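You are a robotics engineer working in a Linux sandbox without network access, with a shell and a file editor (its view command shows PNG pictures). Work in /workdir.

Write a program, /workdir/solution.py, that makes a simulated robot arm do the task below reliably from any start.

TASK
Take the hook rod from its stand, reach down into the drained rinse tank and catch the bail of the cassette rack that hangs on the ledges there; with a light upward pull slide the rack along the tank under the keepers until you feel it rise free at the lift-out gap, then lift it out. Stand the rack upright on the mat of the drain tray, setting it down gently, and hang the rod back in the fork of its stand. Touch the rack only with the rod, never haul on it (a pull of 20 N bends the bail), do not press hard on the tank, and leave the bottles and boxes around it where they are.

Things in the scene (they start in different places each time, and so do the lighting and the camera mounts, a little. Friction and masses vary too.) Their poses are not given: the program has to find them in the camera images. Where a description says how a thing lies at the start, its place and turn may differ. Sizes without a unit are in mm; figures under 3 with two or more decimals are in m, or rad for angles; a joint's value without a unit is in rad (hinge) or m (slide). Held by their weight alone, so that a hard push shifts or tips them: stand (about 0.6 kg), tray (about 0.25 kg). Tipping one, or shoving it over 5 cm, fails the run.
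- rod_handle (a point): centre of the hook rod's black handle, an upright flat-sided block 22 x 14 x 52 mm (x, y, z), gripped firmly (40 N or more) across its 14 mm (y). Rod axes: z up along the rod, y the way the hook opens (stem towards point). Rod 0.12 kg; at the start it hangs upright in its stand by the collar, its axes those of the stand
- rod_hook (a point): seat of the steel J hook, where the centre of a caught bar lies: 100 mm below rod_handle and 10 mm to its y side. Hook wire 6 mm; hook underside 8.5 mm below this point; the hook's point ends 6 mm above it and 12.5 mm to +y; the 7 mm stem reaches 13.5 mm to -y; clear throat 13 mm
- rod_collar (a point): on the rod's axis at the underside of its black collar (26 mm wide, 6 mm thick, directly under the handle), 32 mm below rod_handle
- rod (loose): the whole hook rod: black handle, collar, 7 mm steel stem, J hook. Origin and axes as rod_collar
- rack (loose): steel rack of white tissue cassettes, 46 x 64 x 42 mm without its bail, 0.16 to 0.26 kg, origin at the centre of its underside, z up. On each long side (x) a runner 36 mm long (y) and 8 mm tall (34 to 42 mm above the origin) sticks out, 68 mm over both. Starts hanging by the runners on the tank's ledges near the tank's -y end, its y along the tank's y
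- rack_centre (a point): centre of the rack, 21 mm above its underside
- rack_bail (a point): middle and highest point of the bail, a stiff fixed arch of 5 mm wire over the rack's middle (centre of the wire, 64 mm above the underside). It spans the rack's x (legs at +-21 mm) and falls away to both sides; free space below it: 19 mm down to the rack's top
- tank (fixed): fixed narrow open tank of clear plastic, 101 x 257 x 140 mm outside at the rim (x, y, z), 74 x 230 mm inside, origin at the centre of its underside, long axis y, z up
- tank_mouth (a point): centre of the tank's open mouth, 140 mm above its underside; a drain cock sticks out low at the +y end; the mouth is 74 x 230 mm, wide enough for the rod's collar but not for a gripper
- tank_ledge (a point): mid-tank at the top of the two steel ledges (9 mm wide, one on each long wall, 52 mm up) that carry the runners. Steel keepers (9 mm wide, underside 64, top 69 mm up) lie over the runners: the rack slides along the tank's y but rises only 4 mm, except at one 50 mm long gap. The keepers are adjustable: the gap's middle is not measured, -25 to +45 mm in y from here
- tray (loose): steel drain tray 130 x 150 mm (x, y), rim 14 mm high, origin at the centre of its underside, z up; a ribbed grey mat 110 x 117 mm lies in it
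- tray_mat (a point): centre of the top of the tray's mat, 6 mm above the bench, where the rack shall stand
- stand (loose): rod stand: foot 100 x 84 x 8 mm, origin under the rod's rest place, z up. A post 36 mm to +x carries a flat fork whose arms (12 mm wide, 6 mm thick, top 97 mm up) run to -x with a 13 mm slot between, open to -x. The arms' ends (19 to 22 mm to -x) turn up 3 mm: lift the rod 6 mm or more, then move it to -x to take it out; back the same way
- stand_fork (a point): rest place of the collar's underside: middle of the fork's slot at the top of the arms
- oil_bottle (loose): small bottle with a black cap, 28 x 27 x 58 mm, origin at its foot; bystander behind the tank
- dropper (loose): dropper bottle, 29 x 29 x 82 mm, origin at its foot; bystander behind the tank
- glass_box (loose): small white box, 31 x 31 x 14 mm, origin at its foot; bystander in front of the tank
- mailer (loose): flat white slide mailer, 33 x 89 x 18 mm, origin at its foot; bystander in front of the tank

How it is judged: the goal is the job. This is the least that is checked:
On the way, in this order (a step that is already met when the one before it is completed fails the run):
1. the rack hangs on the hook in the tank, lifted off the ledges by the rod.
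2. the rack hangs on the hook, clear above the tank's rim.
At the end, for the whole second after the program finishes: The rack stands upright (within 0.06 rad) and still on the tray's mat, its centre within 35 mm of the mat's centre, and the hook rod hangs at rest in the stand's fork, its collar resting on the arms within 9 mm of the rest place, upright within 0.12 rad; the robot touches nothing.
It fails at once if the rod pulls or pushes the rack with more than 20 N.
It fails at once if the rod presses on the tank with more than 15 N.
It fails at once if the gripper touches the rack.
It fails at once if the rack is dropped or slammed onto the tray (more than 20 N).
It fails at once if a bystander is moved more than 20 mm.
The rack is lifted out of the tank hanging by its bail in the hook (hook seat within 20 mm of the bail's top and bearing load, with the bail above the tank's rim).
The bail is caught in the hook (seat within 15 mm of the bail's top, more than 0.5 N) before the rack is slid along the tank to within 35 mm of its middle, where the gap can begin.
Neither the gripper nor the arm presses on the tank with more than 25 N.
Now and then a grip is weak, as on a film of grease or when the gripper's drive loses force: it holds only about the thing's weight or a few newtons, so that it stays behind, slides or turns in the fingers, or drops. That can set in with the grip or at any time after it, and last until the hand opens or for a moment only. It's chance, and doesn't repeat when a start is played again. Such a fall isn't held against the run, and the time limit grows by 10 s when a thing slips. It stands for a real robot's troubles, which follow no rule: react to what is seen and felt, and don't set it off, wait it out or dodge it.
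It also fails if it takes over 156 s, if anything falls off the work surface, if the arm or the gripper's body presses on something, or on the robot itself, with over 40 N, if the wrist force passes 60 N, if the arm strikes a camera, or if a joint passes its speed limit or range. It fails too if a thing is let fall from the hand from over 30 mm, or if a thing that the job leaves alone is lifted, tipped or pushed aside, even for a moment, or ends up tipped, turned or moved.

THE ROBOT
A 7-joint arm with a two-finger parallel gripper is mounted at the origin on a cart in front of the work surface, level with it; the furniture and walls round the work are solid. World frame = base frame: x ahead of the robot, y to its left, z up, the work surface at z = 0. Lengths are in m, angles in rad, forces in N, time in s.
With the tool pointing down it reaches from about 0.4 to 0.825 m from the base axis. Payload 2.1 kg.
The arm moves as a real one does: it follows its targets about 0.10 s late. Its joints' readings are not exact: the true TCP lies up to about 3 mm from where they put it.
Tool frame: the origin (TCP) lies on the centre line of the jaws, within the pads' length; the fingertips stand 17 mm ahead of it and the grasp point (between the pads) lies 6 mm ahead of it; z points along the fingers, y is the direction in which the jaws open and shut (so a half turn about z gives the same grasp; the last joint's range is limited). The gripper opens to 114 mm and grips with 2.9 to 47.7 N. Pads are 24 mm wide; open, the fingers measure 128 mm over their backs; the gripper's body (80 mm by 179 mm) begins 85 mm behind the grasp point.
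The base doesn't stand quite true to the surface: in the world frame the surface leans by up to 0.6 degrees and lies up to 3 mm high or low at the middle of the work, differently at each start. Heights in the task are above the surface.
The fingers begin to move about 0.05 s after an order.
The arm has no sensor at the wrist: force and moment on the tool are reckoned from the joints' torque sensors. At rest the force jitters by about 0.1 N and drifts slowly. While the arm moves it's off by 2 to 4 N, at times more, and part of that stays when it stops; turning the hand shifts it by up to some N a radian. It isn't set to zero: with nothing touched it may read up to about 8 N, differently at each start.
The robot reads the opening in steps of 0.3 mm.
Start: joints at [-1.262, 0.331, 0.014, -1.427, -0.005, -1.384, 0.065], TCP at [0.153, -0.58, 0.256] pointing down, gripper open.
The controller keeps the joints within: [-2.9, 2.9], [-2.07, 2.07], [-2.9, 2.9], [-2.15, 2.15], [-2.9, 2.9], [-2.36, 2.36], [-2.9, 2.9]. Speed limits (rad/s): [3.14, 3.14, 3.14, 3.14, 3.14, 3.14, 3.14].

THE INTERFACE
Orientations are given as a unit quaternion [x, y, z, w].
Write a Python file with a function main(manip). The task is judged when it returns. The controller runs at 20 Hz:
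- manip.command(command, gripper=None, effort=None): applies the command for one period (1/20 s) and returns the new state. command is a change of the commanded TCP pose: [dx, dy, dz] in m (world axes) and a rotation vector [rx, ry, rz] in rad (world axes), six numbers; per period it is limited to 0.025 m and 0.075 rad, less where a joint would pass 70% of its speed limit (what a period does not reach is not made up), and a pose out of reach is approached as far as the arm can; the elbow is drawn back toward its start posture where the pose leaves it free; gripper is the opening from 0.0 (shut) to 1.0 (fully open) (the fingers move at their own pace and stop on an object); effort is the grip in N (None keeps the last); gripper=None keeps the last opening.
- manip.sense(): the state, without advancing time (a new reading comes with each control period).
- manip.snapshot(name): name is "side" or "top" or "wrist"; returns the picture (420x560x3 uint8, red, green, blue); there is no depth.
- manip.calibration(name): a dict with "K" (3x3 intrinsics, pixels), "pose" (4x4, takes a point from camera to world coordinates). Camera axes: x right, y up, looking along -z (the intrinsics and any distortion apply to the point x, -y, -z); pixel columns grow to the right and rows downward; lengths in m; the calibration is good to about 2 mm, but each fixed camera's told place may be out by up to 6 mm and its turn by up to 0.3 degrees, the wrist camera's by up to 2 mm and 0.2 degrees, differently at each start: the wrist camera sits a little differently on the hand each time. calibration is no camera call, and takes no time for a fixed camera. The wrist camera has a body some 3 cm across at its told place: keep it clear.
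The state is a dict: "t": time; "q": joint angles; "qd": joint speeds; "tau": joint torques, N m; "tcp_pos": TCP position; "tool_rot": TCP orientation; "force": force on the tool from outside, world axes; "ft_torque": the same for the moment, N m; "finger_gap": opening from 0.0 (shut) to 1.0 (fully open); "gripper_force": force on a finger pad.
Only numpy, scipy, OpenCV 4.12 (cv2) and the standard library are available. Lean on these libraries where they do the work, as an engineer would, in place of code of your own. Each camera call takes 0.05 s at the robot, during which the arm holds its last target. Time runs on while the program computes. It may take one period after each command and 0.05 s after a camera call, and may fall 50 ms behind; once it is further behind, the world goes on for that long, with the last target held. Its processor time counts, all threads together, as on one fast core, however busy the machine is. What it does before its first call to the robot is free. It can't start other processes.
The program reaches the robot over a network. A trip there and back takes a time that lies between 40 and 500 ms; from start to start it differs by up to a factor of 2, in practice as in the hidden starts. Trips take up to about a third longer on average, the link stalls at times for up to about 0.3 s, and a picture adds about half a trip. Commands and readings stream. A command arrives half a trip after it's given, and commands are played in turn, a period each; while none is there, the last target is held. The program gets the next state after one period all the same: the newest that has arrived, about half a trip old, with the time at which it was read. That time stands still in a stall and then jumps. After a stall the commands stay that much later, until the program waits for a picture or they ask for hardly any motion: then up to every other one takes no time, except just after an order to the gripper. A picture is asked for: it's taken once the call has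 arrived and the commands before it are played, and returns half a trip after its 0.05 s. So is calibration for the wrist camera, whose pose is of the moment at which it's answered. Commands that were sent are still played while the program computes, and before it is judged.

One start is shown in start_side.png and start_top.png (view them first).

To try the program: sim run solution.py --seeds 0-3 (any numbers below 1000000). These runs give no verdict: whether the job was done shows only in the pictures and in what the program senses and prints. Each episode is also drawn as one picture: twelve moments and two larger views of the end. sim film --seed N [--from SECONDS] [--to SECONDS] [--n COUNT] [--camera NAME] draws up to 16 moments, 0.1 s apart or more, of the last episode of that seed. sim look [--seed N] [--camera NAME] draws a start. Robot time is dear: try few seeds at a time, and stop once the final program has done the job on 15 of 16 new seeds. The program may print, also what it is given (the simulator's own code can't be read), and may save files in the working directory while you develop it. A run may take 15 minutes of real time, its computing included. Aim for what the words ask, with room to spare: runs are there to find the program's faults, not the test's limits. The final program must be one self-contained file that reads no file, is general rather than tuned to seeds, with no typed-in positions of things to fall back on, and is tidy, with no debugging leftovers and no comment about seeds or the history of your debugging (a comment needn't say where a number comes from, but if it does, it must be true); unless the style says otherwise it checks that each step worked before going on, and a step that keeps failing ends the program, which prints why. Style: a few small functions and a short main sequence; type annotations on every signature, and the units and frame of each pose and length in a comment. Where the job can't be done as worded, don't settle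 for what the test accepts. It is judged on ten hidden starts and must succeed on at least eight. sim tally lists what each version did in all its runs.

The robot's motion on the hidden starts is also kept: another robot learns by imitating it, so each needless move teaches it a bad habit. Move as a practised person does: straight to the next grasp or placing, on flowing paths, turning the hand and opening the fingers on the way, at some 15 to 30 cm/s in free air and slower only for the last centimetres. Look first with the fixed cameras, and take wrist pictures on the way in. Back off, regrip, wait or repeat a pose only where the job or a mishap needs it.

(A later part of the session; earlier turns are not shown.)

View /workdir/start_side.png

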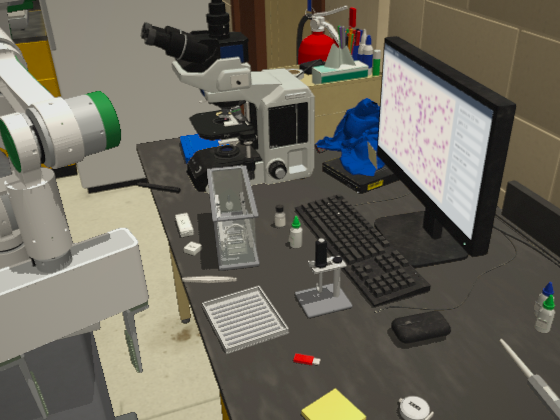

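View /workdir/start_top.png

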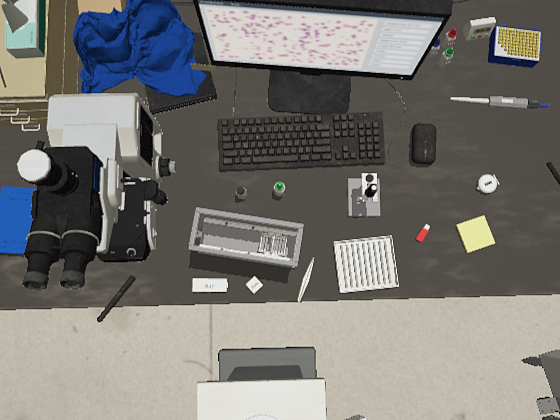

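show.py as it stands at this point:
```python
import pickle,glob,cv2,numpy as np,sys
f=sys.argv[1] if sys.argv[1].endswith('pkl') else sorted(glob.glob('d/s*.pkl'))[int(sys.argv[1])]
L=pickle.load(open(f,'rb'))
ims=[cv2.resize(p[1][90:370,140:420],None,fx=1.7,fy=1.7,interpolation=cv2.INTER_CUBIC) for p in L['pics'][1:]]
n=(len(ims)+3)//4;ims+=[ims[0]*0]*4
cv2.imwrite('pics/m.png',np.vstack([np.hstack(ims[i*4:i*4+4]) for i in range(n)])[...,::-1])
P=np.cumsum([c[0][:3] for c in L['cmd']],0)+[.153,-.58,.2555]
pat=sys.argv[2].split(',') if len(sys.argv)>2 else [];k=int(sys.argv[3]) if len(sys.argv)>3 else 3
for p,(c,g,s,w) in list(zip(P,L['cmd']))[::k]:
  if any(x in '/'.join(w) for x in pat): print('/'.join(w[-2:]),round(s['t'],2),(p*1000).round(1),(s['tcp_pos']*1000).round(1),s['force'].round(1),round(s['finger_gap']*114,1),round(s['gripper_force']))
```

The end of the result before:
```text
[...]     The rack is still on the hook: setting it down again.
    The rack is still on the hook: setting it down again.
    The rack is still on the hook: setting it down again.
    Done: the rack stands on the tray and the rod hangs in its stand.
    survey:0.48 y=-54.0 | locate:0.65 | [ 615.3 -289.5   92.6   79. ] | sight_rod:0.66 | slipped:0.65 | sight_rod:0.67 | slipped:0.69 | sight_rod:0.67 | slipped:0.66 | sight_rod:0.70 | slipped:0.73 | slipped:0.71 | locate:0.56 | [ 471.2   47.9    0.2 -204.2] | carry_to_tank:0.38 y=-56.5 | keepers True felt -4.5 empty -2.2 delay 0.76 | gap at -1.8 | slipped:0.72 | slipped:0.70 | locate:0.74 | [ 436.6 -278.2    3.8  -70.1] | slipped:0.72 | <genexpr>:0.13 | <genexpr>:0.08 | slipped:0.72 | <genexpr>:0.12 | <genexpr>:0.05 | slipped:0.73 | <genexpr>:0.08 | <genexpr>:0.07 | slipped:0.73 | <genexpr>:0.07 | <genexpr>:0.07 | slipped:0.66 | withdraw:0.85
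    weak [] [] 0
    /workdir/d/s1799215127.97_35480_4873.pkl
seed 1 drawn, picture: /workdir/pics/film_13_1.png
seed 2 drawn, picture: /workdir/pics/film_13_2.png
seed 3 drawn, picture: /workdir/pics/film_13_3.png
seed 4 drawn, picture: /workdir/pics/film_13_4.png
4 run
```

```bash
cd /workdir; python3 show.py d/s1799215127.97_35480_4873.pkl; mv pics/m.png pics/m4.png; python3 show.py d/s1799215092.77_33187_6143.pkl keepers,slide,unhook 4 | cut -c1-150 | head -130
```

View /workdir/pics/m.png

View /workdir/pics/m4.png

```text
g/pull_to_keepers 14.73 [540.8  -0.8 178.2] [540.5  -1.1 177.6] [-4.3  1.2 -3.1] 13.8 46
g/pull_to_keepers 14.92 [540.8  -0.8 178.9] [540.7  -1.1 178.2] [-4.   0.3 -3.3] 13.8 46
g/pull_to_keepers 15.12 [540.8  -0.8 179.4] [540.8  -1.1 178.7] [-3.9 -0.5 -3.4] 13.8 46
g/pull_to_keepers 15.33 [540.8  -0.8 179.8] [540.8  -1.  179. ] [-3.4  0.  -2.5] 13.8 46
g/pull_to_keepers 15.51 [540.8  -0.8 180. ] [540.8  -1.  179.2] [-2.6 -0.3 -2.9] 13.8 46
g/pull_to_keepers 15.72 [540.8  -0.8 180.3] [540.8  -1.  179.4] [-2.  -0.3 -2.5] 13.8 46
g/pull_to_keepers 15.94 [540.8  -0.8 180.8] [540.8  -1.  179.9] [-1.7 -0.8 -1.6] 13.8 46
g/pull_to_keepers 16.14 [540.8  -0.8 181. ] [540.7  -1.  180.1] [-2.1 -1.2 -1.7] 13.8 46
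g/pull_to_keepers 16.33 [540.8  -0.8 181.3] [540.7  -1.  180.4] [-1.7 -0.8 -1.4] 13.8 46
g/pull_to_keepers 16.53 [540.8  -0.8 181.5] [540.6  -1.  180.6] [-2.  -0.9 -2.8] 13.8 46
g/pull_to_keepers 16.73 [540.8  -0.8 181.4] [540.4  -1.  180.7] [-2.3 -1.  -4.1] 13.8 46
g/pull_to_keepers 16.94 [540.8  -0.8 181.6] [540.5  -1.  181.1] [-3.1 -0.1 -4.1] 13.8 46
g/pull_to_keepers 17.14 [540.8  -0.8 182. ] [540.6  -1.  181.4] [-2.4  0.2 -4. ] 13.8 46
g/pull_to_keepers 17.34 [540.8  -0.8 182.1] [540.7  -1.  181.4] [-2.5  0.5 -3.6] 13.8 46
g/pull_to_keepers 17.52 [540.8  -0.8 182.5] [540.8  -1.  181.8] [-2.4  0.6 -4.1] 13.8 46
g/pull_to_keepers 17.72 [540.8  -0.8 182.8] [540.8  -1.  182.2] [-2.3  0.8 -3.7] 13.8 46
g/pull_to_keepers 17.93 [540.8  -0.8 182.8] [540.7  -1.  182.2] [-1.6  0.8 -3.6] 13.8 46
g/pull_to_keepers 18.14 [540.8  -0.8 183.2] [540.7  -1.  182.6] [-1.5 -0.1 -3.5] 13.8 46
g/pull_to_keepers 18.31 [540.8  -0.8 183.5] [540.8  -1.  182.9] [-0.7 -0.6 -3.3] 13.8 46
g/pull_to_keepers 18.54 [540.8  -0.8 183.7] [540.7  -1.  183. ] [-0.4 -1.  -3.6] 13.8 46
g/pull_to_keepers 18.73 [540.8  -0.8 183.9] [540.7  -1.  183.3] [-0.3 -0.1 -3.9] 13.8 46
g/pull_to_keepers 18.93 [540.8  -0.8 184.2] [540.7  -1.  183.6] [-0.3 -0.2 -3.9] 13.8 46
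g/pull_to_keepers 19.12 [540.8  -0.8 184.4] [540.8  -1.  183.8] [-0.6 -0.  -4. ] 13.8 46
g/pull_to_keepers 19.31 [540.8  -0.8 184.7] [540.7  -1.  184.1] [-0.7 -0.4 -3.6] 13.8 46
g/pull_to_keepers 19.54 [540.8  -0.8 185. ] [540.7  -1.  184.4] [-0.8 -0.8 -3.7] 13.8 46
g/pull_to_keepers 19.74 [540.8  -0.8 185.2] [540.7  -1.  184.6] [-0.6 -0.6 -3.5] 13.8 46
g/pull_to_keepers 19.93 [540.8  -0.8 185.5] [540.7  -1.  184.8] [-0.5  0.2 -3.3] 13.8 46
g/pull_to_keepers 20.12 [540.8  -0.8 185.6] [540.7  -1.  184.9] [-0.4  0.1 -4.4] 13.8 46
g/pull_to_keepers 20.34 [540.8  -0.8 185.5] [540.6  -1.  185. ] [-1.9  0.1 -5.1] 13.8 46
g/slide_to_gap 20.53 [540.7  -0.7 185.4] [540.6  -1.  185.1] [-1.2  0.4 -7.3] 13.8 46
g/slide_to_gap 20.73 [539.9   1.9 185.3] [540.6  -1.  185.1] [-1.1  0.3 -7.9] 13.8 46
g/slide_to_gap 20.93 [538.7   5.4 185.2] [540.6  -1.  185.1] [-0.5  0.3 -8.9] 13.8 46
g/slide_to_gap 21.14 [537.6   8.9 185.2] [540.5  -1.  185.1] [-0.8  0.4 -8.8] 13.8 46
g/slide_to_gap 21.34 [536.4  12.5 185.3] [540.2   1.9 185.1] [-0.8 -2.  -7.4] 13.8 46
g/slide_to_gap 21.52 [535.3  16.  185.4] [539.1   5.4 185.1] [ 1.  -2.3 -7.4] 13.8 46
g/slide_to_gap 21.73 [534.1  19.5 185.3] [537.2   9.7 185.2] [ 0.6 -2.2 -6.8] 13.8 46
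g/slide_to_gap 21.93 [532.9  23.1 185.5] [535.7  13.6 185.2] [-0.1 -2.2 -7.9] 13.8 46
g/slide_to_gap 22.12 [531.8  26.6 185.3] [534.7  16.7 185.2] [-0.6 -3.  -9.6] 13.8 46
g/slide_to_gap 22.34 [530.6  30.1 185.4] [533.5  20.6 185.3] [-0.1 -1.3 -7.9] 13.8 46
g/slide_to_gap 22.53 [529.5  33.7 185.5] [532.4  24.1 185.3] [-0.6 -3.  -8.6] 13.8 46
g/slide_to_gap 22.73 [528.3  37.2 185.5] [531.4  27.7 185.4] [-0.3 -2.5 -8.1] 13.8 46
g/slide_to_gap 22.92 [527.1  40.7 185.5] [530.3  30.9 185.5] [ 0.3 -1.8 -9. ] 13.8 46
g/slide_to_gap 23.13 [526.   44.3 185.5] [529.   34.6 185.5] [ 0.1 -1.9 -9. ] 13.8 46
g/slide_to_gap 23.33 [524.8  47.8 185.5] [527.8  38.3 185.5] [ 1.5 -2.8 -9.1] 13.8 46
g/slide_to_gap 23.5 [523.7  51.3 185.5] [526.9  41.2 185.6] [  0.6  -2.6 -10.4] 13.8 46
g/slide_to_gap 23.72 [522.5  54.9 186.3] [525.9  45.6 186.3] [-0.8 -0.2 -6. ] 13.8 46
g/slide_to_gap 23.93 [521.4  58.3 187.8] [525.   50.4 186.7] [-1.9 -0.9 -3.7] 13.8 46
g/slide_to_gap 24.12 [520.9  59.6 186.9] [523.5  53.  186.1] [-0.4 -0.3 -3.9] 13.8 46
g/slide_to_gap 24.33 [520.9  59.9 187.6] [522.4  56.1 187.3] [-2.1  0.7 -3.5] 13.8 46
g/slide_to_gap 24.54 [520.8  59.9 189.2] [521.1  59.5 187.7] [-0.7 -1.3 -3.3] 13.8 46
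g/slide_to_gap 24.73 [520.8  59.9 188.2] [520.8  60.6 187.2] [-1.  -1.3 -3.5] 13.8 46
g/slide_to_gap 24.94 [520.8  59.9 188.3] [519.8  59.9 187.4] [-0.8 -0.2 -3.8] 13.8 46
g/slide_to_gap 25.14 [520.8  59.9 188.8] [519.4  59.4 187.6] [-1.1  1.5 -3. ] 13.8 46
g/slide_to_gap 25.33 [520.8  59.9 189.1] [519.9  59.6 188.1] [-1.2  0.3 -3.1] 13.8 46
g/slide_to_gap 25.53 [520.8  59.9 189.8] [520.7  59.7 188.8] [-1.8  0.6 -4.3] 13.8 46
g/slide_to_gap 25.72 [520.8  59.9 190.2] [521.   59.7 189.2] [-1.7 -0.1 -3.7] 13.8 46
g/slide_to_gap 25.94 [520.8  59.9 190.6] [520.9  59.8 189.7] [-1.4  0.1 -4. ] 13.8 46
unhook/move 31.49 [ 438.1 -301.9  213.7] [ 438.2 -302.3  213.7] [-0.7  0.4 -2.8] 13.8 46
unhook/move 31.68 [ 439.4 -299.4  199.4] [ 438.1 -302.1  213.6] [-1.  -0.  -2.7] 13.8 46
unhook/move 31.88 [ 441.  -296.3  181.1] [ 438.2 -302.2  213.6] [-0.9 -0.5 -2.4] 13.8 46
unhook/move 32.09 [ 441.2 -295.9  173.3] [ 438.6 -301.4  210.1] [-2.1  0.5 -2.7] 13.8 46
unhook/move 32.29 [ 441.2 -295.9  167.3] [ 440.2 -298.4  193.3] [-3.1 -0.5 -3. ] 13.8 46
unhook/move 32.49 [ 441.2 -295.9  161.3] [ 441.2 -295.6  177.7] [-2.2 -1.  -2.6] 13.8 46
unhook/move 32.68 [ 441.4 -296.2  155.7] [ 440.9 -296.1  171.4] [-2.2 -0.9 -0.9] 13.8 46
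unhook/move 32.85 [ 442.9 -300.9  154.6] [ 441.6 -296.6  166.7] [-0.1 -0.1  0. ] 13.8 46
unhook/move 33.08 [ 444.8 -306.6  154.6] [ 441.5 -296.3  159.7] [-1.5  2.2  1.6] 13.8 46
unhook/move 33.29 [ 446.5 -311.9  156.3] [ 441.5 -297.6  154.6] [-0.8  1.3 -0.3] 13.8 46
unhook/move 33.48 [ 447.7 -315.6  161.4] [ 441.6 -302.1  153.1] [-2.9  1.2 -2. ] 13.8 46
unhook/move 33.67 [ 447.8 -315.8  173.3] [ 444.9 -308.4  154.3] [-2.7  1.9 -2.8] 13.8 46
unhook/move 33.89 [ 447.8 -315.8  196.8] [ 446.9 -314.   157.5] [-2.2  1.7 -1.9] 13.8 46
unhook/move 34.08 [ 447.8 -315.8  209.1] [ 447.4 -315.8  163.4] [ 0.1  1.2 -3.3] 13.8 46
unhook/move 35.0 [ 447.7 -315.6  208.8] [ 447.9 -316.1  209.2] [ 0.  -0.5 -3.2] 13.8 46
unhook/move 35.19 [ 445.2 -308.   196.6] [ 447.9 -316.1  209.3] [-0.1 -0.5 -3.2] 13.8 46
unhook/move 35.4 [ 442.  -298.1  180.4] [ 447.9 -316.1  209.4] [-0.6 -0.6 -2.9] 13.8 46
unhook/move 35.6 [ 441.2 -295.9  172.1] [ 447.7 -314.9  206.6] [ 0.8 -1.4 -0.8] 13.8 46
unhook/move 35.8 [ 441.2 -295.9  166.1] [ 442.7 -305.8  189.7] [-0.9 -0.2 -0.4] 13.8 46
unhook/move 36.0 [ 441.2 -295.9  160.1] [ 441.6 -296.   177.2] [-0.9 -0.8  5. ] 13.8 46
unhook/move 36.21 [ 441.3 -296.   154.2] [ 441.7 -296.2  176.6] [-5.3  1.3 22.2] 13.8 46
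unhook/move 36.4 [ 442.6 -300.2  152.6] [ 442.7 -297.6  176.1] [-7.   5.4 31.1] 13.8 46
unhook/move 36.6 [ 444.5 -305.9  152.6] [ 442.5 -297.9  176. ] [-7.7  6.1 34.4] 13.8 46
unhook/move 36.79 [ 446.3 -311.2  153.9] [ 442.7 -299.   175.5] [-9.9  7.8 49.4] 14.1 47
unhook/move 36.98 [ 447.7 -315.4  158.2] [ 444.8 -301.5  175.3] [-10.9   9.9  51. ] 14.4 47
unhook/move 37.19 [ 447.8 -315.8  169.6] [ 446.7 -306.6  154.3] [ 0.1 -0.5 -2.5] 13.8 46
unhook/move 37.41 [ 447.8 -315.8  191.1] [ 446.9 -312.5  154.1] [-1.2  1.1 -1.5] 13.8 46
unhook/move 37.61 [ 447.8 -315.8  207. ] [ 447.6 -315.9  160.4] [-0.7 -0.4 -3.4] 13.8 46
unhook/move 38.67 [ 446.1 -310.6  198.8] [ 447.8 -316.   207.2] [-0.4 -2.4 -1.7] 13.8 46
unhook/move 38.88 [ 442.7 -300.3  182.1] [ 447.8 -316.   207.2] [-0.4 -2.3 -1.6] 13.8 46
unhook/move 39.08 [ 441.2 -295.9  171.6] [ 448.4 -316.   206.1] [ 0.2 -0.7  1. ] 13.8 46
unhook/move 39.27 [ 441.2 -295.9  165.6] [ 443.5 -308.4  191.4] [ 0.1  0.9 -0.3] 13.8 46
unhook/move 39.45 [ 441.2 -295.9  159.6] [ 441.9 -297.6  177.5] [-1.  -1.1 -1.5] 13.8 46
unhook/move 39.68 [ 441.2 -295.9  153.6] [ 439.4 -298.3  175. ] [-4.2  1.4 22. ] 13.8 46
unhook/move 39.88 [ 442.2 -298.7  150.6] [ 439.  -299.6  174.5] [-7.6  4.  35.3] 14.1 46
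unhook/move 40.08 [ 444.1 -304.4  150.6] [ 436.1 -305.9  165.5] [-2.5 -3.8  5.6] 13.8 46
unhook/move 40.28 [ 445.9 -310.   151.3] [ 442.9 -295.   152.7] [-2.8 -0.4  0.6] 13.8 46
unhook/move 40.48 [ 447.4 -314.7  154.5] [ 443.4 -298.2  149.2] [-0.8  0.5  0.1] 13.8 46
unhook/move 40.68 [ 447.8 -315.8  164.5] [ 444.  -305.2  149.8] [-2.9  1.5 -0.8] 13.8 46
unhook/move 40.86 [ 447.8 -315.8  182. ] [ 445.8 -311.5  152.1] [-3.4  2.8  0.7] 13.8 46
unhook/move 41.07 [ 447.8 -315.8  204.2] [ 447.8 -317.1  156.9] [-2.3  0.3 -1.5] 13.8 46
unhook/move 42.16 [ 446.9 -313.   200.6] [ 447.8 -316.1  205.3] [-2.1 -0.4 -0.8] 13.8 46
unhook/move 42.36 [ 443.5 -302.8  184.2] [ 447.8 -316.1  205.3] [-2.  -0.3 -1.2] 13.8 46
unhook/move 42.57 [ 441.3 -296.   171.3] [ 447.9 -316.1  205.2] [-1.8  0.3 -0.8] 13.8 46
unhook/move 42.77 [ 441.2 -295.9  165.1] [ 445.3 -311.7  195.2] [-0.4  0.2 -0.5] 13.8 46
unhook/move 42.95 [ 441.2 -295.9  159.1] [ 442.  -301.2  179.5] [-2.6  0.1 -0.4] 13.8 46
unhook/move 43.17 [ 441.2 -295.9  153.1] [ 442.1 -295.2  170.2] [-1.5  0.3  0.9] 13.8 46
unhook/move 43.35 [ 441.8 -297.4  148.7] [ 441.1 -295.9  165.4] [-2.2 -1.   0. ] 13.8 46
unhook/move 43.56 [ 443.6 -303.   148.6] [ 442.3 -297.   157.4] [-1.8 -0.7 -0.1] 13.8 46
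unhook/move 43.76 [ 445.4 -308.7  148.9] [ 442.  -295.8  151.1] [-3.1  0.3 -0.4] 13.8 46
unhook/move 43.96 [ 447.1 -313.7  151.4] [ 442.4 -296.3  146.9] [-1.1  0.8  1. ] 13.8 46
unhook/move 44.17 [ 447.8 -315.8  159.5] [ 442.6 -302.7  147.6] [-1.   2.4 -1.5] 13.8 46
unhook/move 44.36 [ 447.8 -315.8  173.8] [ 445.1 -309.6  149.2] [-1.5  1.9 -0.6] 13.8 46
unhook/move 44.56 [ 447.8 -315.8  199.3] [ 447.9 -315.9  153.3] [-2.8  1.9 -2.4] 13.8 46
```

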